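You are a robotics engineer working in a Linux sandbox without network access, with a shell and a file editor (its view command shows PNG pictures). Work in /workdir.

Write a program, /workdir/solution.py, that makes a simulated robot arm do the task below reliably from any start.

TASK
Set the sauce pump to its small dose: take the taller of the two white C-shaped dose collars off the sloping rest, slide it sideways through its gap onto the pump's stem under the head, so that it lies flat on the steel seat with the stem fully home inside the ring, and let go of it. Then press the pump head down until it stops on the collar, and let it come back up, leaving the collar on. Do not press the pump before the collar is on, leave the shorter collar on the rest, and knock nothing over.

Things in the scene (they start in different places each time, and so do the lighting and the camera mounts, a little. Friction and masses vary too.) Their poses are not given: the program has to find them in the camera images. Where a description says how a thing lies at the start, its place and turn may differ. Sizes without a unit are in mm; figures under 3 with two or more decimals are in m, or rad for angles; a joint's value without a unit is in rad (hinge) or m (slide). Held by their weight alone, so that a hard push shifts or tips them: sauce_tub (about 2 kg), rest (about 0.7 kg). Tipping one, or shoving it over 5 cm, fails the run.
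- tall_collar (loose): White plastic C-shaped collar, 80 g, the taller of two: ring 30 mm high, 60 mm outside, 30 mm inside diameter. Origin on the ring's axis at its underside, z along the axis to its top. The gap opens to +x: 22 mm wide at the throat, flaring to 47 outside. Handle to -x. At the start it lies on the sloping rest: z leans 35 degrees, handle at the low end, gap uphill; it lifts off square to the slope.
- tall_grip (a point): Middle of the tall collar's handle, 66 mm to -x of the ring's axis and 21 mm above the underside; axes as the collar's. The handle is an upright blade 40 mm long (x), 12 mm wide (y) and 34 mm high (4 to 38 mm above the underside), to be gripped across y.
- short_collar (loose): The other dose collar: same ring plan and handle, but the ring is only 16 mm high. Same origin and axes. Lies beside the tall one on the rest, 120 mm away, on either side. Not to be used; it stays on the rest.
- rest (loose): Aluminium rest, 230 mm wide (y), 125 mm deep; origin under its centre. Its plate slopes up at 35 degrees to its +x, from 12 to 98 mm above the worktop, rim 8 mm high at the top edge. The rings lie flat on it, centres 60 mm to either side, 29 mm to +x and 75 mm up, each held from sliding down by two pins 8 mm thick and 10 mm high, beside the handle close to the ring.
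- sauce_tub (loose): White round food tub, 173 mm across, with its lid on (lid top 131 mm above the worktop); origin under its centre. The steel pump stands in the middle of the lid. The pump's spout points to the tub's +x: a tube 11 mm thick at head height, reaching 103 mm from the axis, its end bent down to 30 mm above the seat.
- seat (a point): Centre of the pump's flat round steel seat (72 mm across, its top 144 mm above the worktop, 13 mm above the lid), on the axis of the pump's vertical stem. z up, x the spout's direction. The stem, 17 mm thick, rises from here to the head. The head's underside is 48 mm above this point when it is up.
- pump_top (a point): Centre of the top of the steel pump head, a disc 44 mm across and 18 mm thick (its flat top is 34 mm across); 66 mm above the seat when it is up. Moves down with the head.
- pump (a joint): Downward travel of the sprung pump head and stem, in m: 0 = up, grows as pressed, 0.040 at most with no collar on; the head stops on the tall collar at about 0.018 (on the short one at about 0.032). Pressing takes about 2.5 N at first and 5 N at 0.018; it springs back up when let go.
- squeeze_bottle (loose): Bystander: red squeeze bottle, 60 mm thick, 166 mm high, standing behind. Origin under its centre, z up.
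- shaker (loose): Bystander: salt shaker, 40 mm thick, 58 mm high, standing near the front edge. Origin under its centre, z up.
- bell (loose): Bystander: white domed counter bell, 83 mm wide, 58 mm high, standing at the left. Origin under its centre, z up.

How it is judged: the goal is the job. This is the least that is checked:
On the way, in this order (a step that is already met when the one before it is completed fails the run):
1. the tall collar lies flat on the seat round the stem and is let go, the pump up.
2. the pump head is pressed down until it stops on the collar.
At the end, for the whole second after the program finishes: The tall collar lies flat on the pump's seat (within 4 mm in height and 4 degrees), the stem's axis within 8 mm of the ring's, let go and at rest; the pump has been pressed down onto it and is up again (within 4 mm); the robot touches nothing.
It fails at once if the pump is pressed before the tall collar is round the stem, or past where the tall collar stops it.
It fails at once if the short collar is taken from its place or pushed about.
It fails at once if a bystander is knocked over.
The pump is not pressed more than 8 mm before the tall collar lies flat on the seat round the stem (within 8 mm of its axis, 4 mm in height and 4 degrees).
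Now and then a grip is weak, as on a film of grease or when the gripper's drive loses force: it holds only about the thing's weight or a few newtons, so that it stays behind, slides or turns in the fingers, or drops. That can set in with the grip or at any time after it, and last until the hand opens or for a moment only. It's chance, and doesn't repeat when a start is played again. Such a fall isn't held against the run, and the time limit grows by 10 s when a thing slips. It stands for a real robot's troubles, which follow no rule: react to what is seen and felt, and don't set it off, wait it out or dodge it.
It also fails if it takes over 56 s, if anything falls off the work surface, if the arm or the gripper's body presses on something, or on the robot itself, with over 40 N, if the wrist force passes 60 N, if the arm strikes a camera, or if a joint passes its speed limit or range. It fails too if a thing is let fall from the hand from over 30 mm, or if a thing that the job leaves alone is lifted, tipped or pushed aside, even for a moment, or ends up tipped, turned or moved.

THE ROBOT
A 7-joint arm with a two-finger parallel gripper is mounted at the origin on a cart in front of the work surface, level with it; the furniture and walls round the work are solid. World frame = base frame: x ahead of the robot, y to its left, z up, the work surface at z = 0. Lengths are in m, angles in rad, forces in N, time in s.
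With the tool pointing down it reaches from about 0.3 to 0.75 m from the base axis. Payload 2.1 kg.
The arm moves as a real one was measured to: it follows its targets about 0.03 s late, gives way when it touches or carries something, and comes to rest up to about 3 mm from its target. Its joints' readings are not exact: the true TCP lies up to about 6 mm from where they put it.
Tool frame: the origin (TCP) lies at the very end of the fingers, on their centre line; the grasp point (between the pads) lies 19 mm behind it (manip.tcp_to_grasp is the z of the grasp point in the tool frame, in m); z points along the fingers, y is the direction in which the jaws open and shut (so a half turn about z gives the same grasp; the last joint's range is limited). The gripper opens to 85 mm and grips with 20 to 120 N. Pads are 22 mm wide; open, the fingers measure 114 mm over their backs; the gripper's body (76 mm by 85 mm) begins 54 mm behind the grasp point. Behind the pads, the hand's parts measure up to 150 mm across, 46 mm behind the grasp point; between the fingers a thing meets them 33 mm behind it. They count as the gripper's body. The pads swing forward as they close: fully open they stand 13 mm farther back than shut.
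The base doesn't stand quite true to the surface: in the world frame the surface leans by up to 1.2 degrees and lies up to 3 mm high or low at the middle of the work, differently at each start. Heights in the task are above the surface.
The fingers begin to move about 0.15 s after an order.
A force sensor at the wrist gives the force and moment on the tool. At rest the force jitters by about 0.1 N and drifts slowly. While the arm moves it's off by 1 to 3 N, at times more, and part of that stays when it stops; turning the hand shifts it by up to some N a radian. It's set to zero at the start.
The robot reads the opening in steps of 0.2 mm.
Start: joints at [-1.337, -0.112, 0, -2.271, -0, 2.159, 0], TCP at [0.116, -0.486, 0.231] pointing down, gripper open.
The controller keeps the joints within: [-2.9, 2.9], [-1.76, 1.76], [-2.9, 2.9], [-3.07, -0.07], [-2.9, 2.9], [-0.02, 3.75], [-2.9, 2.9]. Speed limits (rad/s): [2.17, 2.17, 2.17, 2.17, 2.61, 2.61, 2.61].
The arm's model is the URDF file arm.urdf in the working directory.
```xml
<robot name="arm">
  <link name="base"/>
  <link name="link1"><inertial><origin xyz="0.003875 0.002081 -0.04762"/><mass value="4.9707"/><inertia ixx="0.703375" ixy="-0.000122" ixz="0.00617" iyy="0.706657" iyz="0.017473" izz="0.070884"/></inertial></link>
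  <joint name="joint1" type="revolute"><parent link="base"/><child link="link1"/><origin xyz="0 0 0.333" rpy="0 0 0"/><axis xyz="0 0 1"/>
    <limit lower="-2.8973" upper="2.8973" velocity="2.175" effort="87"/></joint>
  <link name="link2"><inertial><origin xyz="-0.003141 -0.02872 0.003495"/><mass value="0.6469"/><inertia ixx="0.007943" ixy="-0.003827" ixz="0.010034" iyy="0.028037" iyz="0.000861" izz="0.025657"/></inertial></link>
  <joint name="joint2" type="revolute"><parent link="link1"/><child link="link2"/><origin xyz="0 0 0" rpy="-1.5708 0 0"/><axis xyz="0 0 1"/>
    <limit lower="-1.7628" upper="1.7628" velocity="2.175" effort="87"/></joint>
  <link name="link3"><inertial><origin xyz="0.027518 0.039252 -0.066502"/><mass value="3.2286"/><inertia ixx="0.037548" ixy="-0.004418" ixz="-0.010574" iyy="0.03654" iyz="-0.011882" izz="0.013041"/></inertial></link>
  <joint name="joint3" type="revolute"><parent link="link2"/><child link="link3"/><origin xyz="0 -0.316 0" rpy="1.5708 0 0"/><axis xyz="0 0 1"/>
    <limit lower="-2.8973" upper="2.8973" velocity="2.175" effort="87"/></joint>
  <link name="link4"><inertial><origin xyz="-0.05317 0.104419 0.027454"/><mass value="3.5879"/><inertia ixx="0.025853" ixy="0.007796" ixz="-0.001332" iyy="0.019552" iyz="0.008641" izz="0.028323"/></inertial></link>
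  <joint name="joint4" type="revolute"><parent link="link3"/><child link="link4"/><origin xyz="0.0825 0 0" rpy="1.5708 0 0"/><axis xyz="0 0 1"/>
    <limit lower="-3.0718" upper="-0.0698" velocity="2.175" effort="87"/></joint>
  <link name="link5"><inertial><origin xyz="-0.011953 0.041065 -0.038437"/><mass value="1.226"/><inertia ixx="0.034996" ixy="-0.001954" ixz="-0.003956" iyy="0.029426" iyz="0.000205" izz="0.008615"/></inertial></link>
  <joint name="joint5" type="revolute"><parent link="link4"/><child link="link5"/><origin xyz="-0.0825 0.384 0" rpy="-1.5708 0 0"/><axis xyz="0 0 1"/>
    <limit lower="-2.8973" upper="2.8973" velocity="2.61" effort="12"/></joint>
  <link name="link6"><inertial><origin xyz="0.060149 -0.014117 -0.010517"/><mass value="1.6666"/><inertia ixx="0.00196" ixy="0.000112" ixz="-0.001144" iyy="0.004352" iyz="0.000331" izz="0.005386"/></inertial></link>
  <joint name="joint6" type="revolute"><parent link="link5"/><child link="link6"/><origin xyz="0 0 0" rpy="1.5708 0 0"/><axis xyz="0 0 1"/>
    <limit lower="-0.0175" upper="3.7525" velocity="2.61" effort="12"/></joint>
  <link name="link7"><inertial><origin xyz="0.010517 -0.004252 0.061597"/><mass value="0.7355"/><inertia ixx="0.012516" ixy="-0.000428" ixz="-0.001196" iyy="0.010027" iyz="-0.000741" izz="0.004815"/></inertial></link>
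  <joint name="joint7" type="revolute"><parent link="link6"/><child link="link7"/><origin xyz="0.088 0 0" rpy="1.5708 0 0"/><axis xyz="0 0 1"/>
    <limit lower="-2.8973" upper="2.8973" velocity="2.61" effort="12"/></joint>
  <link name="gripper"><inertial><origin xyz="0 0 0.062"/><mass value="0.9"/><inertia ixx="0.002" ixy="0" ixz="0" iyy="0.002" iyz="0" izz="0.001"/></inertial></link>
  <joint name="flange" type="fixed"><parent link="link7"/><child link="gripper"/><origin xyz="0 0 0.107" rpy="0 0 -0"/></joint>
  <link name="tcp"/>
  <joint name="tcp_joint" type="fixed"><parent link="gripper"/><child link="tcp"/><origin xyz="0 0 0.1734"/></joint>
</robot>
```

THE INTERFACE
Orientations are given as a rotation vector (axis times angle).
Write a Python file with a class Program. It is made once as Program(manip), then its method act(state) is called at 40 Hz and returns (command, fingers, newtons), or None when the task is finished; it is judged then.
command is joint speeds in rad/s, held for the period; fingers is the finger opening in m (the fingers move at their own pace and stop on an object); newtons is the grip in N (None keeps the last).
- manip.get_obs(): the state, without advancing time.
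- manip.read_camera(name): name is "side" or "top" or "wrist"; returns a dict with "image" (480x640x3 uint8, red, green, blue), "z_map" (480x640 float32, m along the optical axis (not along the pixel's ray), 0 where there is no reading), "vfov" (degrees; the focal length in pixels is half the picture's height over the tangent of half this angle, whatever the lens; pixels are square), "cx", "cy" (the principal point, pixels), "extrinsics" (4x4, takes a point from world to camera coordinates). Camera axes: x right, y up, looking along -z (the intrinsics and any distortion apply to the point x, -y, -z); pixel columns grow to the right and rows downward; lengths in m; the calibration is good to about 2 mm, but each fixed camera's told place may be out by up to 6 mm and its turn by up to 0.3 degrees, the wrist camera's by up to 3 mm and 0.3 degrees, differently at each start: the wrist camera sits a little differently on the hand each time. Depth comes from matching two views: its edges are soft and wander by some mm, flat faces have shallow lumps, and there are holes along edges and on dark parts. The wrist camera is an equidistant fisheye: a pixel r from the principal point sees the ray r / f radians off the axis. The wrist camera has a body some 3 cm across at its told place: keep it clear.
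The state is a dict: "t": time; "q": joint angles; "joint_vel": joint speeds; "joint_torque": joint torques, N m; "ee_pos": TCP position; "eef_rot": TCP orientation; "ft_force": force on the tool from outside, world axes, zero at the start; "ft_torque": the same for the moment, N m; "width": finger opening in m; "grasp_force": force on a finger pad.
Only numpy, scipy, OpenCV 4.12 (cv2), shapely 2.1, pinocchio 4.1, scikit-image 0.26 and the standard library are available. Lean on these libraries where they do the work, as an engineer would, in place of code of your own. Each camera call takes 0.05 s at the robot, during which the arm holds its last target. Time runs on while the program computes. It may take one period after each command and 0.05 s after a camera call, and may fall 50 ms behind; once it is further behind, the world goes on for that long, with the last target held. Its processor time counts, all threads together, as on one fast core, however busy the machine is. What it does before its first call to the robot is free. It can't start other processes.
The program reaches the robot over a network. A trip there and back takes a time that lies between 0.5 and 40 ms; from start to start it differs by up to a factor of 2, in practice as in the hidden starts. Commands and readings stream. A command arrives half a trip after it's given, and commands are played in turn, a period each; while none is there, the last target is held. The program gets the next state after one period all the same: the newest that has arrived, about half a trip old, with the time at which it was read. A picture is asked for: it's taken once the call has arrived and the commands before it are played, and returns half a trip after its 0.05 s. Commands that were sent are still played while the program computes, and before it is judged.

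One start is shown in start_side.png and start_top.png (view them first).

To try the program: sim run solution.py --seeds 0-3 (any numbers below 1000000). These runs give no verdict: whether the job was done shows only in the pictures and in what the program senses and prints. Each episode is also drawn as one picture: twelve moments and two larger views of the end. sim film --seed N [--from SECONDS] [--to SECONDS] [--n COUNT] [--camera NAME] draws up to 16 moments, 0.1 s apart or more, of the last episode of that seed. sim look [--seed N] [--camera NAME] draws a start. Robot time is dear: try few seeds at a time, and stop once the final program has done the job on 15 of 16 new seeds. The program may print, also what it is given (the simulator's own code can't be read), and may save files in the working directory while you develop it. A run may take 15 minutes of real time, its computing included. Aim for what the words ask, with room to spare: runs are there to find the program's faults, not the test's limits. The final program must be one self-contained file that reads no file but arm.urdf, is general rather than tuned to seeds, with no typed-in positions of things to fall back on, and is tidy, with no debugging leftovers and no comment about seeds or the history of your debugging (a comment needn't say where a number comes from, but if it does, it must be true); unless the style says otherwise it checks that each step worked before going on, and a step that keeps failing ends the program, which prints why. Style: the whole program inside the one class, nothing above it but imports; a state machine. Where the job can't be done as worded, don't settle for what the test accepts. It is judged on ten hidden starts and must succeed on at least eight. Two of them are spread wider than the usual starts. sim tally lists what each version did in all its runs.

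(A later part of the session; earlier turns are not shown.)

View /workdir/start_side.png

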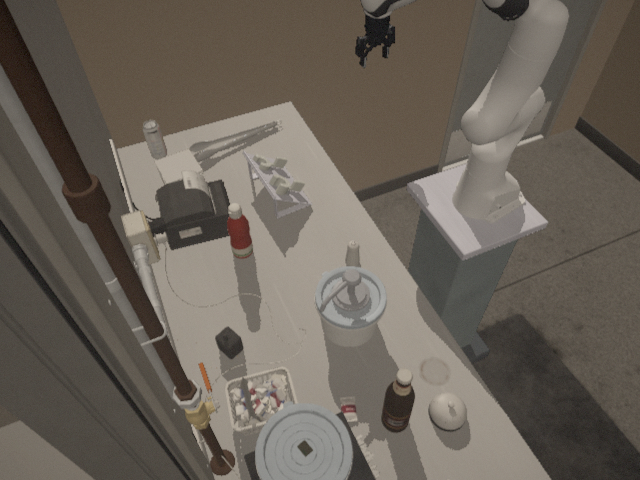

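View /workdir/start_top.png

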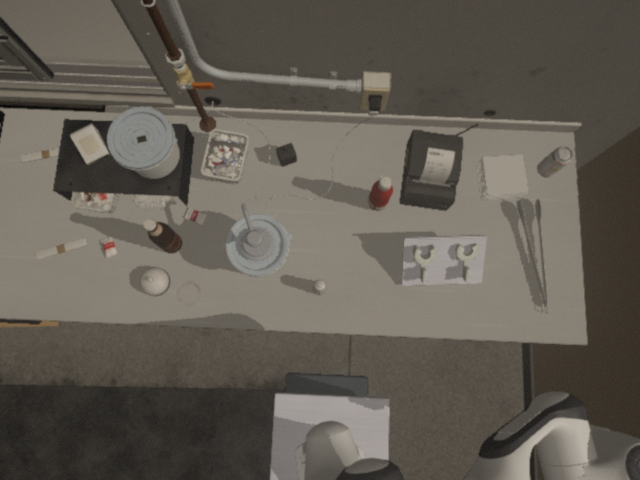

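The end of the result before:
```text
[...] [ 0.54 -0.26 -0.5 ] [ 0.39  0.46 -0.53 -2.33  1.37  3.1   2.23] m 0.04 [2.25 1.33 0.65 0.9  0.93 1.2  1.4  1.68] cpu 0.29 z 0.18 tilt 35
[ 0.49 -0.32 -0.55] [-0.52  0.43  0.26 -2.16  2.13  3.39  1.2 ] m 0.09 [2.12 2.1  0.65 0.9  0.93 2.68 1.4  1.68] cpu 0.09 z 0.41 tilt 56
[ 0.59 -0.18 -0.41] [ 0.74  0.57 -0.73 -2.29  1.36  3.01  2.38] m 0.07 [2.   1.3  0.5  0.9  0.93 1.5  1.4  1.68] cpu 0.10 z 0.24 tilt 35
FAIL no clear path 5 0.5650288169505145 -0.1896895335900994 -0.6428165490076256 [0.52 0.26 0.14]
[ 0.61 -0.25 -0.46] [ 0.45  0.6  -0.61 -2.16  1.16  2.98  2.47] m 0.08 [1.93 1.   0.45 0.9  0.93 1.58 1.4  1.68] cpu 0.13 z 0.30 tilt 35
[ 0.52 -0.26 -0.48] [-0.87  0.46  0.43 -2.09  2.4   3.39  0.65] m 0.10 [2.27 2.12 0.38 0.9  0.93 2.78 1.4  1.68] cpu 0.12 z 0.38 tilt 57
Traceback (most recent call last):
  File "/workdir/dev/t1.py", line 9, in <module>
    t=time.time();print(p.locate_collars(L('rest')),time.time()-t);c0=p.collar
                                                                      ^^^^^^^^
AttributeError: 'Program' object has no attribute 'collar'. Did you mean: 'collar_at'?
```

```bash
cd /workdir; python3 - <<'E'
s=open('solution.py').read()
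def rep(a,b):
    global s
    assert s.count(a)==1,(a,s.count(a)); s=s.replace(a,b)
def between(a,b,new):
    global s
    i=s.index(a);j=s.index(b,i);s=s[:i]+new+s[j:]
rep("        self.manip = manip\n","        cv2.setNumThreads(1)\n        self.manip = manip\n")
rep("        self.visits = {}\n","        self.pressed = False\n        self.visits = {}\n")
rep('if "press" not in self.visits or not self.pressed:','if not self.pressed:')
rep("-(np.linalg.inv(tips(0)) @ self.tool())[2, 3] * -1","(np.linalg.inv(tips(0)) @ self.tool())[2, 3]")
rep('''lambda shift: self.head_distance(head - shift), start,
                            loss="cauchy", f_scale=0.0007, x_scale=0.001)
        if np.mean(abs(fit.fun) < 0.0015) < 0.75''','''lambda shift: self.head_distance(head - shift) / 0.0007, start,
                            loss="cauchy", x_scale=0.001, ftol=1e-5)
        if np.mean(abs(fit.fun) < 2) < 0.75''')
rep('''step * np.repeat([0.1, 0.005], 3)]''','''step * np.repeat([0.1, 0.005], 3)] / (gate / 3)''')
rep('''loss="cauchy", f_scale=gate / 3, max_nfev''','''loss="cauchy", max_nfev''')
between('''        depth = ndimage.map_coordinates(''','''    # ------------------------------------------------------------------ shapes''','''        pixels = [view["cy"] - y * scale, view["cx"] + x * scale]
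        depth = ndimage.map_coordinates(view["z_map"], pixels, order=0)
        nearest = ndimage.map_coordinates(cv2.erode(view["z_map"], np.ones((5, 5))), pixels, order=0)
        return np.mean(abs(depth + z) < 0.003), np.mean(nearest + z > 0.006)

''')
between("    def posture(self","    def clearance",'''    def postures(self, poses):
        """(cost, joints) for the ways to take up the first pose so that the others are in reach."""
        bearing = np.arctan2(poses[-1][1, 3], poses[-1][0, 3])
        wrists = ((0, 2.3, 2.3), (0, 2.3, 0), (0, 2.3, -2.3),
                  (1.2, 2.8, 1.4), (2.4, 3.0, 0.8), (-1.2, 2.8, -1.6), (-2.4, 3.0, -0.8))
        found = []
        for start in [self.target] + [np.array([bearing, 0.2, 0, -2.4, *wrist]) for wrist in wrists]:
            q = self.ik(poses[-1], start, relax=30, elbow=0.05)
            path = None if q is None else self.line(q, poses[-2::-1])
            if path is not None:
                strain = 8 * abs(self.intrusion(path)).max() + 2 * np.ptp(path, axis=0).max() + abs(q[2])
                found.append((strain + 0.5 * abs(path[-1] - self.target).max(), path[-1]))
        return found

''')
between("    def arc(self","    # ------------------------------------------------------------------ moving",'''    def arc(self, goal):
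        """A joint space path to the goal, arched to clear the things below, or None."""
        direct = np.linspace(self.target, goal, 25)
        rises = np.array([pin.computeFrameJacobian(self.model, self.data, q, self.tcp, pin.LOCAL_WORLD_ALIGNED)[2]
                          for q in direct])
        arch = rises / np.sum(rises ** 2, axis=1, keepdims=True) * np.sin(np.linspace(0, np.pi, 25))[:, None]
        wanted = min(0.035, self.clearance(self.target), self.clearance(goal)) - 0.008
        for height in np.arange(0, 0.25, 0.02):
            path = direct + height * arch
            if not self.intrusion(path, 0.02).any() and all(self.clearance(q) > wanted for q in path):
                return path
        return None

''')
between("    def travel(self","    def is_near",'''    def travel(self, *options):
        """Go through free space to the first pose of one of the options; returns its index.

        An option is a list of poses that the arm is to pass in straight lines from there."""
        index, path = self.route(options)
        if path is None:
            raise RuntimeError("no way to get there")
        if not (yield from self.follow(path, 0.6, 30)):
            raise RuntimeError("the hand met something on its way")
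        return index

    def route(self, options):
        for index, poses in enumerate(options):
            path = self.line(self.target, poses) if self.is_near(poses[0]) else None
            if path is not None and not self.intrusion(path[1:], 0.1).any():
                return index, self.line(self.target, poses[:1])
        goals = [(cost, index, q) for index, poses in enumerate(options) for cost, q in self.postures(poses)]
        for _, index, q in sorted(goals, key=lambda goal: goal[0]):
            path = self.arc(q)
            if path is not None:
                return index, path
        return None, None

''')
between("    def site(self)","    def misfit",'''    def site(self, heading=None):
        """The seat's frame, turned so that the collar slides on along +x."""
        return self.table @ self.pose(self.seat, self.heading if heading is None else heading)

    def collar_at(self, back, up, heading=None):
        """The tool pose that puts the held collar this far short of and above its place."""
        return self.site(heading) @ self.pose((-back, 0, up)) @ np.linalg.inv(self.held)

    def pump_view(self):
        return self.grasp_pose(self.site() @ self.pose((-0.035, 0, 0.095)), 0)

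''')
between("    def choose_side","    def holding",'''    def headings(self):
        """Headings to slide on along that suit the last joint and keep the hand off the spout."""
        bearing = np.arctan2(self.seat[1], self.seat[0])
        headings = bearing + np.radians([35, 15, -35, -60])
        to_spout = np.cos(headings - self.spout)
        return headings[to_spout >= min(to_spout.max(), np.cos(np.radians(105)))]

''')
rep("        self.choose_side()\n","")
rep("from close by and choose the side to slide the collar on from.","from close by.")
rep('''        yield from self.travel([self.collar_at(0.085, 0.030), self.collar_at(0, 0)])
''','''        headings = self.headings()
        chosen = yield from self.travel(*[[self.collar_at(0.085, 0.030, heading), self.collar_at(0, 0, heading)]
                                          for heading in headings])
        self.heading = headings[chosen]
''')
rep('''        middle = self.grasp_pose(self.plate)
        yield from self.travel([self.raised(middle, 0.11), middle])
''','''        grasp = self.grasp_pose(self.collar)
        yield from self.travel([self.raised(grasp, 0.11), grasp])
''')
rep('''        return tub_error <''','''        ring_top = [(0.0225 * np.cos(turn), 0.0225 * np.sin(turn), 0.025) for turn in np.radians(range(70, 291, 10))]
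        places = [self.plate @ self.pose((0, side, 0)) for side in (-0.06, 0.06)]
        self.collar = max(places, key=lambda place: self.heights[self.cells(self.apply(place, np.array(ring_top)))].mean())
        return tub_error <''')
open('solution.py','w').write(s)
s=open('dev/t2.py').read()
rep(";p.choose_side()","")
rep("g=p.grasp_pose(p.plate);","g=p.grasp_pose(p.plate@p.pose((0,side,0)));")
rep("run(p.travel([p.collar_at(.085,.03),p.collar_at(0,0)]));","run(carry());")
rep("    ct=[]\n","""    ct=[]
    def carry():
        H=p.headings();k=yield from p.travel(*[[p.collar_at(.085,.03,h),p.collar_at(0,0,h)] for h in H]);p.heading=H[k]
""")
rep("if mg<.1 or sum(T)>14.5 or i<12","if mg<.1 or sum(T)>13.5 or i<6 or C[:,2,3].max()>.25")
open('dev/t2.py','w').write(s)
E
cd dev; export OPENBLAS_NUM_THREADS=1; python3 t1.py; python3 t2.py
```

```text
True 0.5126993656158447
-0.000964099174320724
True [575.56 163.94 139.16] -0.4622125625469571 0.013645172119140625
True [573.57 163.19 139.57] -0.4622125625469571 0.009537696838378906
True [575.55 166.08 138.91] -0.4622125625469571 0.009612560272216797
True [575.49 166.81 138.92] -0.4622125625469571 0.009612083435058594
  2.7 s  fit 0.85 0.00
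True 0.025153398513793945
  4.2 s  fit 0.91 0.00
[ 0.75  0.29 -0.18] [-0.    0.07  0.  ]
  5.6 s  fit 0.87 0.00
[-0.1   0.17 -0.06] [ 0.23 -0.09 -1.26]
  6.7 s  fit 0.86 0.00
[ 0.19  0.3  -0.15] [ 0.25 -0.02 -0.92]
  4.2 s  fit 0.21 0.66
None
True 0.5040342807769775
0.0020559418324873416
True [490.94 147.46 145.43] 0.47281621352586456 0.02467966079711914
True [491.74 147.7  145.47] 0.47281621352586456 0.009982109069824219
True [490.74 147.87 145.44] 0.47281621352586456 0.010195493698120117
True [490.56 148.17 145.61] 0.47281621352586456 0.010273933410644531
  2.8 s  fit 0.88 0.00
True 0.02763986587524414
  4.3 s  fit 0.88 0.01
[0.7  0.23 0.57] [0.46 0.09 0.43]
  5.7 s  fit 0.93 0.00
[-0.07  1.21  0.43] [ 0.09  0.04 -0.27]
  6.8 s  fit 0.94 0.00
[0.48 1.68 0.58] [ 0.18  0.08 -0.19]
  4.3 s  fit 0.48 0.36
None
[ 0.52 -0.11 -0.46] [-0.17  0.26 -0.02 -2.45 -1.51  3.03 -1.38] m 0.32 [1.95 3.65 0.53 0.9  0.93 3.48 1.4  1.68] cpu 0.19 z 0.17 tilt 35
[ 0.5  -0.22 -0.61] [ 0.11  0.42 -0.17 -2.17  2.41  3.39  1.27] m 0.11 [2.12 2.12 0.38 0.9  0.93 2.58 1.4  1.68] cpu 0.10 z 0.33 tilt 58
[ 0.59 -0.28 -0.06] [-0.56  0.41  0.26 -2.31  0.82  3.12  2.04] m 0.32 [1.9  0.88 0.35 0.9  0.93 0.9  1.4  1.68] cpu 0.09 z 0.17 tilt 35
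[ 0.59 -0.29 -0.02] [-0.57  0.49  0.02 -2.11  0.91  2.88  1.76] m 0.35 [2.55 1.6  0.3  0.9  0.93 1.48 1.4  1.68] cpu 0.11 z 0.18 tilt 35
[ 0.53 -0.29 -0.44] [-0.83  0.37  0.32 -2.43  0.75  3.24  2.27] m 0.24 [1.93 1.03 0.4  0.9  0.93 0.98 1.4  1.68] cpu 0.12 z 0.18 tilt 35
[ 0.59 -0.2   0.54] [-0.32  0.32 -0.02 -2.33  1.06  2.75  1.28] m 0.35 [1.98 0.98 0.33 0.9  0.93 0.98 1.4  1.68] cpu 0.13 z 0.18 tilt 35
[ 0.52 -0.16 -0.46] [ 0.15  0.41 -0.12 -2.18  2.38  3.38  1.23] m 0.12 [2.27 2.12 0.4  0.9  0.93 2.55 1.4  1.68] cpu 0.16 z 0.33 tilt 59
[ 0.51 -0.29 -0.64] [-0.7   0.43  0.25 -2.12  2.35  3.37  0.89] m 0.12 [2.23 2.33 0.35 0.9  0.93 3.6  1.4  1.68] cpu 0.33 z 0.28 tilt 63
[ 0.41 -0.15 -0.44] [-0.07  0.09 -0.3  -2.61  2.71  3.15  0.5 ] m 0.16 [1.93 1.85 0.43 1.05 0.93 2.5  1.4  1.68] cpu 0.09 z 0.36 tilt 62
[ 0.44 -0.26 -0.64] [ 0.2   0.33 -0.37 -2.34  2.43  3.28  1.19] m 0.17 [1.9  2.18 0.43 0.9  0.93 2.43 1.4  1.68] cpu 0.13 z 0.30 tilt 55
[ 0.51 -0.26 -0.51] [-0.26  0.41  0.07 -2.14  2.37  3.37  1.04] m 0.13 [1.9  2.12 0.4  0.9  0.93 2.3  1.4  1.68] cpu 0.09 z 0.29 tilt 53
[ 0.57 -0.22 -0.25] [-0.49  0.5   0.34 -2.    2.47  3.42  0.65] m 0.08 [2.33 2.15 0.4  0.9  0.93 3.03 1.4  1.68] cpu 0.16 z 0.40 tilt 63
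[ 0.65 -0.16 -0.18] [ 0.36  0.51 -0.38 -2.19  1.11  3.05  2.3 ] m 0.16 [1.93 0.9  0.45 0.9  0.93 3.65 1.4  1.68] cpu 0.19 z 0.37 tilt 45
[ 0.44 -0.12 -0.63] [-0.1   0.13 -0.11 -2.62 -1.64  2.98 -1.11] m 0.29 [2.05 3.45 0.48 0.9  0.93 2.02 1.4  1.68] cpu 0.20 z 0.47 tilt 52
FAIL no way to get there 5 0.5474776186504832 -0.15043071604294783 0.16941308207652173 [0.48 0.27 0.14]
[ 0.59 -0.29 -0.55] [-0.49  0.47  0.04 -2.2  -0.92  3.07 -2.14] m 0.35 [2.25 3.95 0.38 0.9  0.93 3.88 1.4  1.68] cpu 0.21 z 0.17 tilt 35
[ 0.43 -0.26 -0.62] [ 0.22  0.31 -0.4  -2.38  2.39  3.26  1.22] m 0.15 [1.9  2.2  0.45 0.9  0.93 2.38 1.4  1.68] cpu 0.09 z 0.29 tilt 54
[ 0.62 -0.25 -0.54] [-0.37  0.48  0.02 -2.16 -0.9   3.03 -2.08] m 0.33 [1.93 3.85 0.35 0.9  0.93 3.8  1.4  1.68] cpu 0.20 z 0.17 tilt 35
[ 0.59 -0.12  0.22] [-0.03  0.32  0.01 -2.38  1.38  3.04  1.54] m 0.41 [1.88 0.9  0.5  0.9  0.93 3.18 1.4  1.68] cpu 0.15 z 0.29 tilt 40
FAIL no way to get there 5 0.6407599484416929 -0.19211244495449525 0.5809786664414297 [0.48 0.27 0.14]
FAIL a pose is out of reach 4 0.40518983690218846 -0.19359725483740406 -0.5895068373026832 [0.41 0.15 0.14]
[ 0.6  -0.14 -0.42] [-0.38  0.49  0.21 -2.    2.43  3.43  0.85] m 0.08 [1.9  2.1  0.3  0.9  0.93 2.18 1.4  1.68] cpu 0.10 z 0.24 tilt 50
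[ 0.46 -0.18 -0.37] [ 0.44  0.27 -0.44 -2.44  2.37  3.21  1.16] m 0.06 [1.95 2.27 0.53 0.95 1.07 2.38 1.4  1.68] cpu 0.10 z 0.32 tilt 56
[ 0.63 -0.12 -0.52] [-0.05  0.39 -0.32 -2.37 -0.83  3.18 -2.1 ] m 0.32 [1.95 3.9  0.38 0.9  0.93 3.83 1.4  1.68] cpu 0.20 z 0.17 tilt 35
[ 0.5  -0.29 -0.62] [-0.05  0.35 -0.49 -2.46 -1.    3.26 -1.98] m 0.34 [1.93 3.95 0.43 0.9  0.93 3.83 1.4  1.68] cpu 0.20 z 0.17 tilt 35
[ 0.51 -0.13 -0.47] [ 0.34  0.3  -0.81 -2.72 -0.67  3.44 -2.38] m 0.24 [1.98 3.73 0.48 0.9  2.02 2.43 1.4  1.68] cpu 0.19 z 0.41 tilt 53
[ 0.54 -0.26 -0.5 ] [-0.3   0.5   0.12 -1.99  2.49  3.43  0.88] m 0.08 [2.25 2.18 0.35 0.9  0.93 2.93 1.4  1.68] cpu 0.11 z 0.39 tilt 63
[ 0.47 -0.17 -0.48] [-0.88  0.22  0.23 -2.46 -2.39  3.19 -0.93] m 0.10 [1.93 2.25 0.7  1.48 1.55 3.95 1.4  1.68] cpu 0.21 z 0.17 tilt 35
[ 0.47 -0.17 -0.6 ] [ 0.43  0.38 -0.38 -2.29  2.41  3.35  1.39] m 0.13 [2.2  2.1  0.38 0.9  0.93 2.65 1.4  1.68] cpu 0.09 z 0.32 tilt 57
[ 0.49 -0.32 -0.55] [-0.47  0.43  0.17 -2.11  2.37  3.38  0.95] m 0.12 [2.12 2.15 0.38 0.9  0.93 2.8  1.4  1.68] cpu 0.10 z 0.38 tilt 63
[ 0.59 -0.18 -0.41] [ 0.03  0.39 -0.31 -2.38 -0.8   3.2  -2.15] m 0.35 [2.   3.95 0.38 0.9  0.93 3.88 1.4  1.68] cpu 0.21 z 0.17 tilt 35
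[ 0.42 -0.24 -0.51] [-0.45  0.19 -0.09 -2.48 -2.37  3.18 -0.79] m 0.24 [2.12 3.85 0.48 1.18 1.18 3.65 1.4  1.68] cpu 0.21 z 0.17 tilt 35
[ 0.57 -0.19 -0.64] [-0.28  0.37  0.   -2.3  -1.19  2.98 -1.62] m 0.34 [2.2  3.62 0.43 0.9  0.93 3.5  1.4  1.68] cpu 0.22 z 0.17 tilt 35
[ 0.44 -0.19 -0.3 ] [-0.58  0.18  0.18 -2.54  2.03  3.13  1.01] m 0.21 [1.93 1.07 0.53 0.98 0.93 3.68 1.4  1.68] cpu 0.22 z 0.25 tilt 37
[ 0.55 -0.18 -0.37] [-0.11  0.45  0.08 -2.08  2.4   3.4   1.02] m 0.10 [2.08 2.12 0.35 0.9  0.93 2.35 1.4  1.68] cpu 0.09 z 0.31 tilt 56
[ 0.61 -0.25 -0.46] [-0.45  0.47  0.06 -2.2  -0.92  3.08 -2.18] m 0.33 [1.93 3.98 0.38 0.9  0.93 3.9  1.4  1.68] cpu 0.29 z 0.17 tilt 35
[ 0.47 -0.16 -0.58] [ 0.48  0.38 -0.4  -2.3   2.41  3.35  1.41] m 0.13 [2.2  2.1  0.38 0.9  0.93 2.68 1.4  1.68] cpu 0.15 z 0.34 tilt 58
[ 0.52 -0.26 -0.48] [-0.45  0.34  0.05 -2.37  1.44  3.19  1.77] m 0.05 [2.27 1.28 0.68 0.9  0.93 1.18 1.4  1.68] cpu 0.12 z 0.17 tilt 35
[ 0.53 -0.21 -0.37] [-0.2   0.4   0.11 -2.17  2.34  3.35  1.02] m 0.14 [2.15 2.15 0.43 0.9  0.93 2.75 1.4  1.68] cpu 0.14 z 0.38 tilt 61
```

```bash
cd /workdir; cat > dev/ed.py <<'E'
class Ed:
    def __init__(s,f):s.f=f;s.s=open(f).read()
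    def rep(s,a,b):
        assert s.s.count(a)==1,(a,s.s.count(a)); s.s=s.s.replace(a,b)
    def between(s,a,b,new):
        i=s.s.index(a);j=s.s.index(b,i);s.s=s.s[:i]+new+s.s[j:]
    def save(s):open(s.f,'w').write(s.s)
E
PYTHONPATH=dev python3 - <<'E'
from ed import Ed
e=Ed('solution.py')
e.rep("np.radians([35, 15, -35, -60])","np.radians([35, 20, -35, -60])")
e.rep("np.cos(np.radians(105))","np.cos(np.radians(115))")
e.rep("+ abs(q[2])\n","+ abs(q[2])\n                strain += 5 * max(abs(q[4]) - 1.7, 0)\n")
e.rep("* np.sin(np.linspace(0, np.pi, 25))[:, None]","* (1 - np.linspace(-1, 1, 25)[:, None] ** 4)")
e.rep('''        start = np.array([*np.median(top[:, :2], axis=0), np.median(top[:, 2]) - self.HEAD_TOP])
''','''        start = np.array([*np.median(top[:, :2], axis=0), np.median(top[:, 2]) - self.HEAD_TOP, 0.021])
''')
e.rep("lambda shift: self.head_distance(head - shift) / 0.0007","lambda x: self.head_distance(head - x[:3], x[3]) / 0.0007")
e.rep("points -= fit.x\n","points -= fit.x[:3]\n")
e.rep("self.seat = self.seat + fit.x\n","self.seat = self.seat + fit.x[:3]\n        self.report(f'head {np.round(fit.x * 1e3, 1)} {np.mean(abs(fit.fun) < 2):.2f}')\n")
e.rep("def head_distance(self, points):","def head_distance(self, points, radius=0.021):")
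e.rep("np.hypot(*points[:, :2].T) - 0.016,","np.hypot(*points[:, :2].T) - radius + 0.006,")
e.save()
E
cd dev; export OPENBLAS_NUM_THREADS=1; python3 t1.py | grep -A1 head; python3 t2.py
```

```text
 10.5 s  head [-14.    5.5  -4.7  20.1] 0.93
True [573.96 165.47 139.3 ] -0.47358672565053733 0.012532711029052734
  9.0 s  head [ 0.3 -0.2  0.4 20.1] 0.94
True [574.24 165.26 139.73] -0.47358672565053733 0.009238958358764648
 12.0 s  head [-0.6  0.1 -0.7 20.1] 0.96
True [573.67 165.33 139.06] -0.47358672565053733 0.009458780288696289
 13.4 s  head [ 0.2  0.2  0.  19.9] 0.96
True [573.92 165.54 139.08] -0.47358672565053733 0.009588479995727539
--
 10.9 s  head [-6.9 -4.9  1.6 20.1] 0.94
True [489.06 147.13 145.59] 0.46376593570443075 0.014619588851928711
  9.4 s  head [ 0.4 -0.3  0.  19.9] 0.96
True [489.43 146.79 145.63] 0.46376593570443075 0.011173248291015625
 12.3 s  head [-0.5  0.3 -0.  20.1] 0.96
True [488.91 147.13 145.59] 0.46376593570443075 0.01154470443725586
 13.8 s  head [-0.   0.1  0.2 20.1] 0.97
True [488.86 147.26 145.74] 0.46376593570443075 0.01137542724609375
[ 0.52 -0.11 -0.46] [-0.17  0.26 -0.02 -2.45 -1.51  3.03 -1.38] m 0.45 [1.95 3.65 0.53 0.9  0.93 2.18 1.4  1.68] cpu 0.10 z 0.45 tilt 55
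[ 0.5  -0.22 -0.61] [-0.39  0.27 -0.02 -2.44 -1.54  3.06 -1.41] m 0.45 [2.12 3.75 0.55 0.9  0.93 2.35 1.4  1.68] cpu 0.11 z 0.44 tilt 55
[ 0.59 -0.28 -0.06] [-0.56  0.41  0.26 -2.31  0.82  3.12  2.04] m 0.32 [1.9  0.88 0.35 0.9  0.93 0.9  1.4  1.68] cpu 0.09 z 0.17 tilt 35
[ 0.59 -0.29 -0.02] [-0.57  0.49  0.02 -2.11  0.91  2.88  1.76] m 0.35 [2.55 1.6  0.3  0.9  0.93 1.5  1.4  1.68] cpu 0.09 z 0.18 tilt 35
[ 0.53 -0.29 -0.44] [-0.83  0.37  0.32 -2.43  0.75  3.24  2.27] m 0.24 [1.93 1.03 0.4  0.9  0.93 1.   1.4  1.68] cpu 0.09 z 0.18 tilt 35
[ 0.59 -0.2   0.54] [-0.32  0.32 -0.02 -2.33  1.06  2.75  1.28] m 0.35 [1.98 0.98 0.33 0.9  0.93 0.98 1.4  1.68] cpu 0.09 z 0.18 tilt 35
[ 0.52 -0.16 -0.46] [-0.29  0.28 -0.02 -2.43 -1.56  3.09 -1.45] m 0.45 [2.27 3.85 0.58 0.9  0.93 2.3  1.4  1.68] cpu 0.10 z 0.44 tilt 55
[ 0.51 -0.29 -0.64] [-0.43  0.43 -0.34 -2.13 -2.34  3.37 -0.82] m 0.11 [2.23 2.45 0.38 0.9  0.93 3.2  1.4  1.68] cpu 0.10 z 0.49 tilt 73
[ 0.41 -0.15 -0.44] [-0.07  0.09 -0.3  -2.61  2.71  3.15  0.5 ] m 0.16 [1.93 1.85 0.43 1.05 0.93 2.38 1.4  1.68] cpu 0.09 z 0.31 tilt 59
[ 0.44 -0.26 -0.64] [-0.53  0.21 -0.02 -2.5  -1.86  3.11 -1.2 ] m 0.31 [1.9  3.8  0.58 0.93 0.93 2.35 1.4  1.68] cpu 0.10 z 0.45 tilt 57
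[ 0.51 -0.26 -0.51] [ 0.02  0.34 -0.51 -2.52 -0.83  3.32 -2.22] m 0.20 [1.9  4.05 0.43 0.9  0.93 2.48 1.4  1.68] cpu 0.10 z 0.44 tilt 55
[ 0.57 -0.22 -0.25] [ 0.15  0.4  -0.26 -2.32  1.39  3.12  1.94] m 0.04 [2.33 1.1  0.68 0.9  0.93 1.07 1.4  1.68] cpu 0.10 z 0.18 tilt 35
[ 0.65 -0.16 -0.18] [ 0.36  0.51 -0.38 -2.19  1.11  3.05  2.3 ] m 0.16 [1.93 0.9  0.45 0.9  0.93 1.8  1.4  1.68] cpu 0.10 z 0.42 tilt 50
[ 0.44 -0.12 -0.63] [-0.1   0.13 -0.11 -2.62 -1.64  2.98 -1.11] m 0.29 [2.05 3.45 0.48 0.9  0.93 1.55 1.4  1.68] cpu 0.10 z 0.32 tilt 45
[ 0.59 -0.29 -0.55] [-0.49  0.47  0.04 -2.2  -0.92  3.07 -2.14] m 0.39 [2.25 3.95 0.38 0.9  0.93 2.65 1.4  1.68] cpu 0.11 z 0.43 tilt 52
[ 0.43 -0.26 -0.62] [-0.55  0.21 -0.02 -2.5  -1.93  3.12 -1.16] m 0.29 [1.9  3.83 0.58 0.98 0.93 2.5  1.4  1.68] cpu 0.10 z 0.46 tilt 58
[ 0.62 -0.25 -0.54] [-0.37  0.48  0.02 -2.16 -0.9   3.03 -2.08] m 0.48 [1.93 3.85 0.35 0.9  0.93 2.08 1.4  1.68] cpu 0.10 z 0.41 tilt 50
[ 0.59 -0.12  0.22] [-0.03  0.32  0.01 -2.38  1.38  3.04  1.54] m 0.31 [1.88 0.9  0.5  0.9  0.93 1.85 1.4  1.68] cpu 0.10 z 0.44 tilt 53
[ 0.6  -0.14 -0.42] [ 0.44  0.47 -0.57 -2.31  1.45  3.05  2.1 ] m 0.16 [1.9  1.25 0.58 0.9  0.93 1.98 1.4  1.68] cpu 0.10 z 0.43 tilt 53
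[ 0.51 -0.19 -0.15] [-0.86  0.32  0.74 -2.64  0.84  3.41  2.23] m 0.31 [1.93 0.93 0.35 0.9  0.93 1.93 1.4  1.68] cpu 0.10 z 0.42 tilt 54
FAIL a pose is out of reach 3 0.4624796739354386 -0.17504404863306391 -0.3681996734830586 [0.53 0.18 0.14]
[ 0.63 -0.12 -0.52] [-0.05  0.39 -0.32 -2.37 -0.83  3.18 -2.1 ] m 0.41 [1.95 3.9  0.38 0.9  0.93 2.4  1.4  1.68] cpu 0.15 z 0.44 tilt 53
[ 0.5  -0.29 -0.62] [-0.05  0.35 -0.49 -2.46 -1.    3.26 -1.98] m 0.37 [1.93 3.95 0.43 0.9  0.93 2.25 1.4  1.68] cpu 0.17 z 0.43 tilt 54
[ 0.51 -0.13 -0.47] [ 0.34  0.3  -0.81 -2.72 -0.67  3.44 -2.38] m 0.24 [1.98 3.73 0.48 0.9  2.02 3.23 1.4  1.68] cpu 0.11 z 0.48 tilt 64
[ 0.48 -0.26 -0.34] [-0.4   0.31  0.19 -2.33  2.2   3.27  1.02] m 0.17 [2.45 2.2  0.45 0.9  1.   2.75 1.4  1.68] cpu 0.10 z 0.32 tilt 59
[ 0.47 -0.17 -0.48] [-0.88  0.22  0.23 -2.46 -2.39  3.19 -0.93] m 0.10 [1.93 2.25 0.7  1.48 1.55 2.58 1.4  1.68] cpu 0.10 z 0.45 tilt 58
[ 0.47 -0.17 -0.6 ] [-0.3   0.2  -0.02 -2.53 -1.65  3.03 -1.24] m 0.36 [2.2  3.6  0.53 0.9  0.93 2.6  1.4  1.68] cpu 0.10 z 0.45 tilt 56
[ 0.59 -0.18 -0.41] [ 0.03  0.39 -0.31 -2.38 -0.8   3.2  -2.15] m 0.37 [2.   3.95 0.38 0.9  0.93 1.98 1.4  1.68] cpu 0.13 z 0.40 tilt 50
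FAIL a pose is out of reach 3 0.4187487182669063 -0.2441743794467854 -0.5073103618977842 [0.53 0.24 0.14]
[ 0.57 -0.19 -0.64] [-0.28  0.37  0.   -2.3  -1.19  2.98 -1.62] m 0.48 [2.2  3.62 0.43 0.9  0.93 2.38 1.4  1.68] cpu 0.17 z 0.43 tilt 52
[ 0.46 -0.35 -0.51] [-0.72  0.41  0.33 -2.16  2.32  3.36  0.84] m 0.12 [1.93 2.08 0.38 0.9  0.93 2.65 1.4  1.68] cpu 0.09 z 0.31 tilt 57
[ 0.55 -0.18 -0.37] [ 0.13  0.35 -0.45 -2.48 -0.87  3.28 -2.15] m 0.26 [2.08 4.05 0.43 0.9  0.93 2.27 1.4  1.68] cpu 0.12 z 0.43 tilt 54
[ 0.61 -0.25 -0.46] [-0.45  0.47  0.06 -2.2  -0.92  3.08 -2.18] m 0.35 [1.93 3.98 0.38 0.9  0.93 2.25 1.4  1.68] cpu 0.12 z 0.43 tilt 52
[ 0.47 -0.16 -0.58] [-0.27  0.2  -0.02 -2.53 -1.65  3.02 -1.23] m 0.35 [2.2  3.6  0.53 0.9  0.93 2.48 1.4  1.68] cpu 0.11 z 0.45 tilt 56
[ 0.52 -0.26 -0.48] [-0.45  0.34  0.05 -2.37  1.44  3.19  1.77] m 0.05 [2.27 1.28 0.68 0.9  0.93 1.18 1.4  1.68] cpu 0.11 z 0.17 tilt 35
[ 0.53 -0.21 -0.37] [-0.23  0.38  0.19 -2.26  1.98  3.35  1.41] m 0.09 [2.15 1.93 0.45 0.9  0.93 2.75 1.4  1.68] cpu 0.10 z 0.34 tilt 58
```

```bash
cd /workdir; PYTHONPATH=dev python3 - <<'E'
from ed import Ed
e=Ed('solution.py')
e.between("    def ik(self","    def line",'''    def ik(self, pose, q, relax=0, gain=1.0, elbow=0.0):
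        """Joints for a tool pose near q, or None; the first `relax` steps also shun the limits."""
        for count in range(relax + 15):
            now = self.fk(q)
            error = np.r_[pose[:3, 3] - now[:3, 3], pin.log3(pose[:3, :3] @ now[:3, :3].T)]
            if count >= relax and abs(error).max() < 2e-5:
                return q if not self.intrusion(q, 0.03).any() else None
            jacobian = self.jacobian(q)
            inverse = jacobian.T @ np.linalg.inv(jacobian @ jacobian.T + 1e-5 * np.eye(6))
            step = inverse @ error
            if count < relax:
                wish = gain * self.intrusion(q)
                wish[2] -= elbow * q[2]
                step += wish - inverse @ jacobian @ wish
            q = q + step * min(1, 0.3 / (abs(step).max() + 1e-12))
        return None

''')
e.rep("    def tool(self)",'''    def jacobian(self, q):
        return pin.computeFrameJacobian(self.model, self.data, q, self.tcp, pin.LOCAL_WORLD_ALIGNED)

    def tool(self)''')
e.rep('''np.array([pin.computeFrameJacobian(self.model, self.data, q, self.tcp, pin.LOCAL_WORLD_ALIGNED)[2]
                          for q in direct])''',"np.array([self.jacobian(q)[2] for q in direct])")
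e.rep("count = 1 + int(max(np.linalg.norm(shift) / 0.01, np.linalg.norm(turn) / 0.06))","steps = max(np.linalg.norm(shift) / 0.01, np.linalg.norm(turn) / 0.06)\n            count = 1 + int(steps)")
e.rep("relax=int(self.intrusion(path[-1], 0.2).any()))","relax=1, gain=steps / count)")
e.between("    def postures(self","    def clearance",'''    def postures(self, poses):
        """Joints for the first pose from which the others are in reach, the least strained first."""
        bearing = np.arctan2(poses[-1][1, 3], poses[-1][0, 3])
        wrists = ((0, 2.3, 2.3), (0, 2.3, 0), (0, 2.3, -2.3),
                  (1.2, 2.8, 1.4), (2.4, 3.0, 0.8), (-1.2, 2.8, -1.6), (-2.4, 3.0, -0.8))
        found = []
        for start in [self.target] + [np.array([bearing, 0.2, 0, -2.4, *wrist]) for wrist in wrists]:
            q = self.ik(poses[0], start, relax=30, elbow=0.05)
            path = None if q is None else self.line(q, poses[1:])
            if path is not None:
                strain = 8 * abs(self.intrusion(path)).max() + 2 * np.ptp(path, axis=0).max()
                twist = abs(q[2]) + 5 * max(abs(path[:, 4]).max() - 1.7, 0)
                found.append((strain + twist + 0.4 * abs(q - self.target).max(), q))
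        return [q for _, q in sorted(found, key=lambda posture: posture[0])]

''')
e.between("    def travel(self","    def is_near",'''    def travel(self, *options):
        """Go through free space to the start of the first feasible option; returns its index.

        An option is a list of poses that the tool is to pass in straight lines."""
        for index, poses in enumerate(options):
            path = self.route(poses)
            if path is not None:
                if not (yield from self.follow(path, 0.6, 30)):
                    raise RuntimeError("the hand met something on its way")
                return index
        raise RuntimeError("no way to get there")

    def route(self, poses):
        path = self.line(self.target, poses) if self.is_near(poses[0]) else None
        if path is not None and not self.intrusion(path[1:], 0.1).any():
            return self.line(self.target, poses[:1])
        arcs = (self.arc(q) for q in self.postures(poses))
        return next((path for path in arcs if path is not None), None)

''')
e.save()
E
cd dev; export OPENBLAS_NUM_THREADS=1; sed -i 's/range(150)/range(250)/; s/sum(T)>13.5/sum(T)>16/' t2.py;python3 t2.py
```

```text
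[ 0.52 -0.11 -0.46] [-0.05  0.26 -0.14 -2.46 -1.49  3.06 -1.39] m 0.33 [1.95 3.65 0.5  0.9  0.93 3.45 1.4  1.68] cpu 0.09 z 0.18 tilt 35
[ 0.5  -0.22 -0.61] [-0.27  0.27 -0.14 -2.44 -1.52  3.09 -1.42] m 0.34 [2.12 3.75 0.53 0.9  0.93 3.55 1.4  1.68] cpu 0.10 z 0.17 tilt 35
[ 0.59 -0.28 -0.06] [-0.56  0.41  0.26 -2.31  0.82  3.12  2.04] m 0.32 [1.9  0.88 0.35 0.9  0.93 0.9  1.4  1.68] cpu 0.09 z 0.17 tilt 35
[ 0.59 -0.29 -0.02] [-0.69  0.49  0.14 -2.12  0.8   2.91  1.83] m 0.34 [2.55 1.6  0.28 0.9  0.93 1.5  1.4  1.68] cpu 0.09 z 0.18 tilt 35
[ 0.53 -0.29 -0.44] [-0.76  0.37  0.28 -2.4   0.93  3.22  2.11] m 0.25 [1.93 1.03 0.48 0.9  0.93 1.   1.4  1.68] cpu 0.09 z 0.19 tilt 35
[ 0.59 -0.2   0.54] [-0.43  0.32  0.09 -2.34  1.01  2.78  1.31] m 0.35 [1.98 0.98 0.3  0.9  0.93 0.95 1.4  1.68] cpu 0.08 z 0.17 tilt 35
[ 0.52 -0.16 -0.46] [-1.87 -0.85  1.96 -2.45  1.73  2.69  2.32] m 0.30 [2.27 1.9  0.38 0.9  0.93 2.05 1.4  1.68] cpu 0.08 z 0.33 tilt 38
[ 0.51 -0.29 -0.64] [-0.7   0.43  0.25 -2.12  2.37  3.37  0.87] m 0.12 [2.23 2.33 0.35 0.9  0.93 2.85 1.4  1.68] cpu 0.09 z 0.47 tilt 72
FAIL a pose is out of reach 4 0.40630665986839976 -0.14537316851767546 -0.4361405535836683 [0.48 0.16 0.14]
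[ 0.44 -0.26 -0.64] [-2.1  -0.62  2.02 -2.55  1.81  2.87  2.12] m 0.30 [1.9  1.58 0.48 0.9  0.93 2.33 1.4  1.68] cpu 0.10 z 0.44 tilt 55
[ 0.65 -0.16 -0.18] [ 0.52  0.56 -0.55 -2.17  1.26  2.97  2.2 ] m 0.29 [1.93 0.98 0.43 0.9  0.93 1.8  1.4  1.68] cpu 0.10 z 0.41 tilt 50
[ 0.59 -0.12  0.22] [-0.31  0.32  0.29 -2.4   1.26  3.12  1.61] m 0.31 [1.88 0.9  0.45 0.9  0.93 1.83 1.4  1.68] cpu 0.10 z 0.44 tilt 52
FAIL a pose is out of reach 4 0.40518983690218846 -0.19359725483740406 -0.5895068373026832 [0.41 0.15 0.14]
[ 0.6  -0.14 -0.42] [ 0.61  0.54 -0.75 -2.31  1.53  2.96  2.07] m 0.32 [1.9  1.33 0.53 0.9  0.93 2.02 1.4  1.68] cpu 0.06 z 0.42 tilt 52
[ 0.51 -0.19 -0.15] [-0.89  0.34  0.78 -2.62  0.93  3.42  2.15] m 0.29 [1.93 0.93 0.35 0.9  0.93 1.83 1.4  1.68] cpu 0.10 z 0.42 tilt 54
[ 0.49 -0.32 -0.55] [-0.28  0.35 -0.35 -2.43 -1.16  3.29 -2.  ] m 0.04 [2.12 4.23 0.62 0.9  0.93 4.   1.4  1.68] cpu 0.08 z 0.17 tilt 35
[ 0.61 -0.25 -0.46] [ 0.7   0.76 -0.88 -2.13  1.41  2.8   2.35] m 0.27 [1.93 1.15 0.38 0.9  0.93 1.78 1.4  1.68] cpu 0.10 z 0.38 tilt 46
[ 0.52 -0.26 -0.48] [-0.76  0.35  0.35 -2.44  1.09  3.28  2.05] m 0.05 [2.27 1.28 0.58 0.9  0.93 1.15 1.4  1.68] cpu 0.11 z 0.17 tilt 35
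[ 0.51 -0.14  0.3 ] [-0.21  0.15  0.08 -2.59  1.59  2.98  1.15] m 0.32 [1.9  0.88 0.48 0.9  0.93 1.9  1.4  1.68] cpu 0.10 z 0.44 tilt 54
[ 0.63 -0.15 -0.09] [ 0.32  0.46 -0.32 -2.24  1.25  3.06  2.06] m 0.26 [1.93 0.88 0.5  0.9  0.93 1.65 1.4  1.68] cpu 0.10 z 0.41 tilt 51
[ 0.62 -0.1  -0.22] [ 0.96  0.67 -0.87 -2.23  1.48  2.86  2.26] m 0.29 [2.4  1.25 0.4  0.9  0.93 1.48 1.4  1.68] cpu 0.06 z 0.29 tilt 41
[ 0.42 -0.14  0.14] [-0.28  0.01  0.19 -2.76  2.09  3.03  0.84] m 0.06 [1.9  0.98 0.48 0.95 0.93 1.85 1.4  1.68] cpu 0.08 z 0.41 tilt 54
[ 0.62 -0.23  0.11] [-0.45  0.41  0.22 -2.27  0.9   3.05  1.88] m 0.32 [1.93 0.83 0.33 0.9  0.93 1.73 1.4  1.68] cpu 0.06 z 0.42 tilt 49
FAIL a pose is out of reach 4 0.41287850718517005 -0.21518926584509396 -0.2426406496362588 [0.51 0.12 0.14]
[ 0.56 -0.26 -0.25] [-0.35  0.37  0.16 -2.38  1.1   3.23  2.07] m 0.08 [2.27 1.25 0.58 0.9  0.93 1.18 1.4  1.68] cpu 0.06 z 0.17 tilt 35
[ 0.49 -0.19 -0.36] [-0.57  0.27  0.24 -2.4   2.06  3.22  1.08] m 0.32 [1.9  0.93 0.48 1.12 1.12 1.88 1.4  1.68] cpu 0.06 z 0.43 tilt 54
[ 0.56 -0.21  0.35] [-0.39  0.27  0.08 -2.43  1.21  2.89  1.33] m 0.24 [1.88 0.85 0.38 0.9  0.93 1.83 1.4  1.68] cpu 0.06 z 0.42 tilt 48
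```

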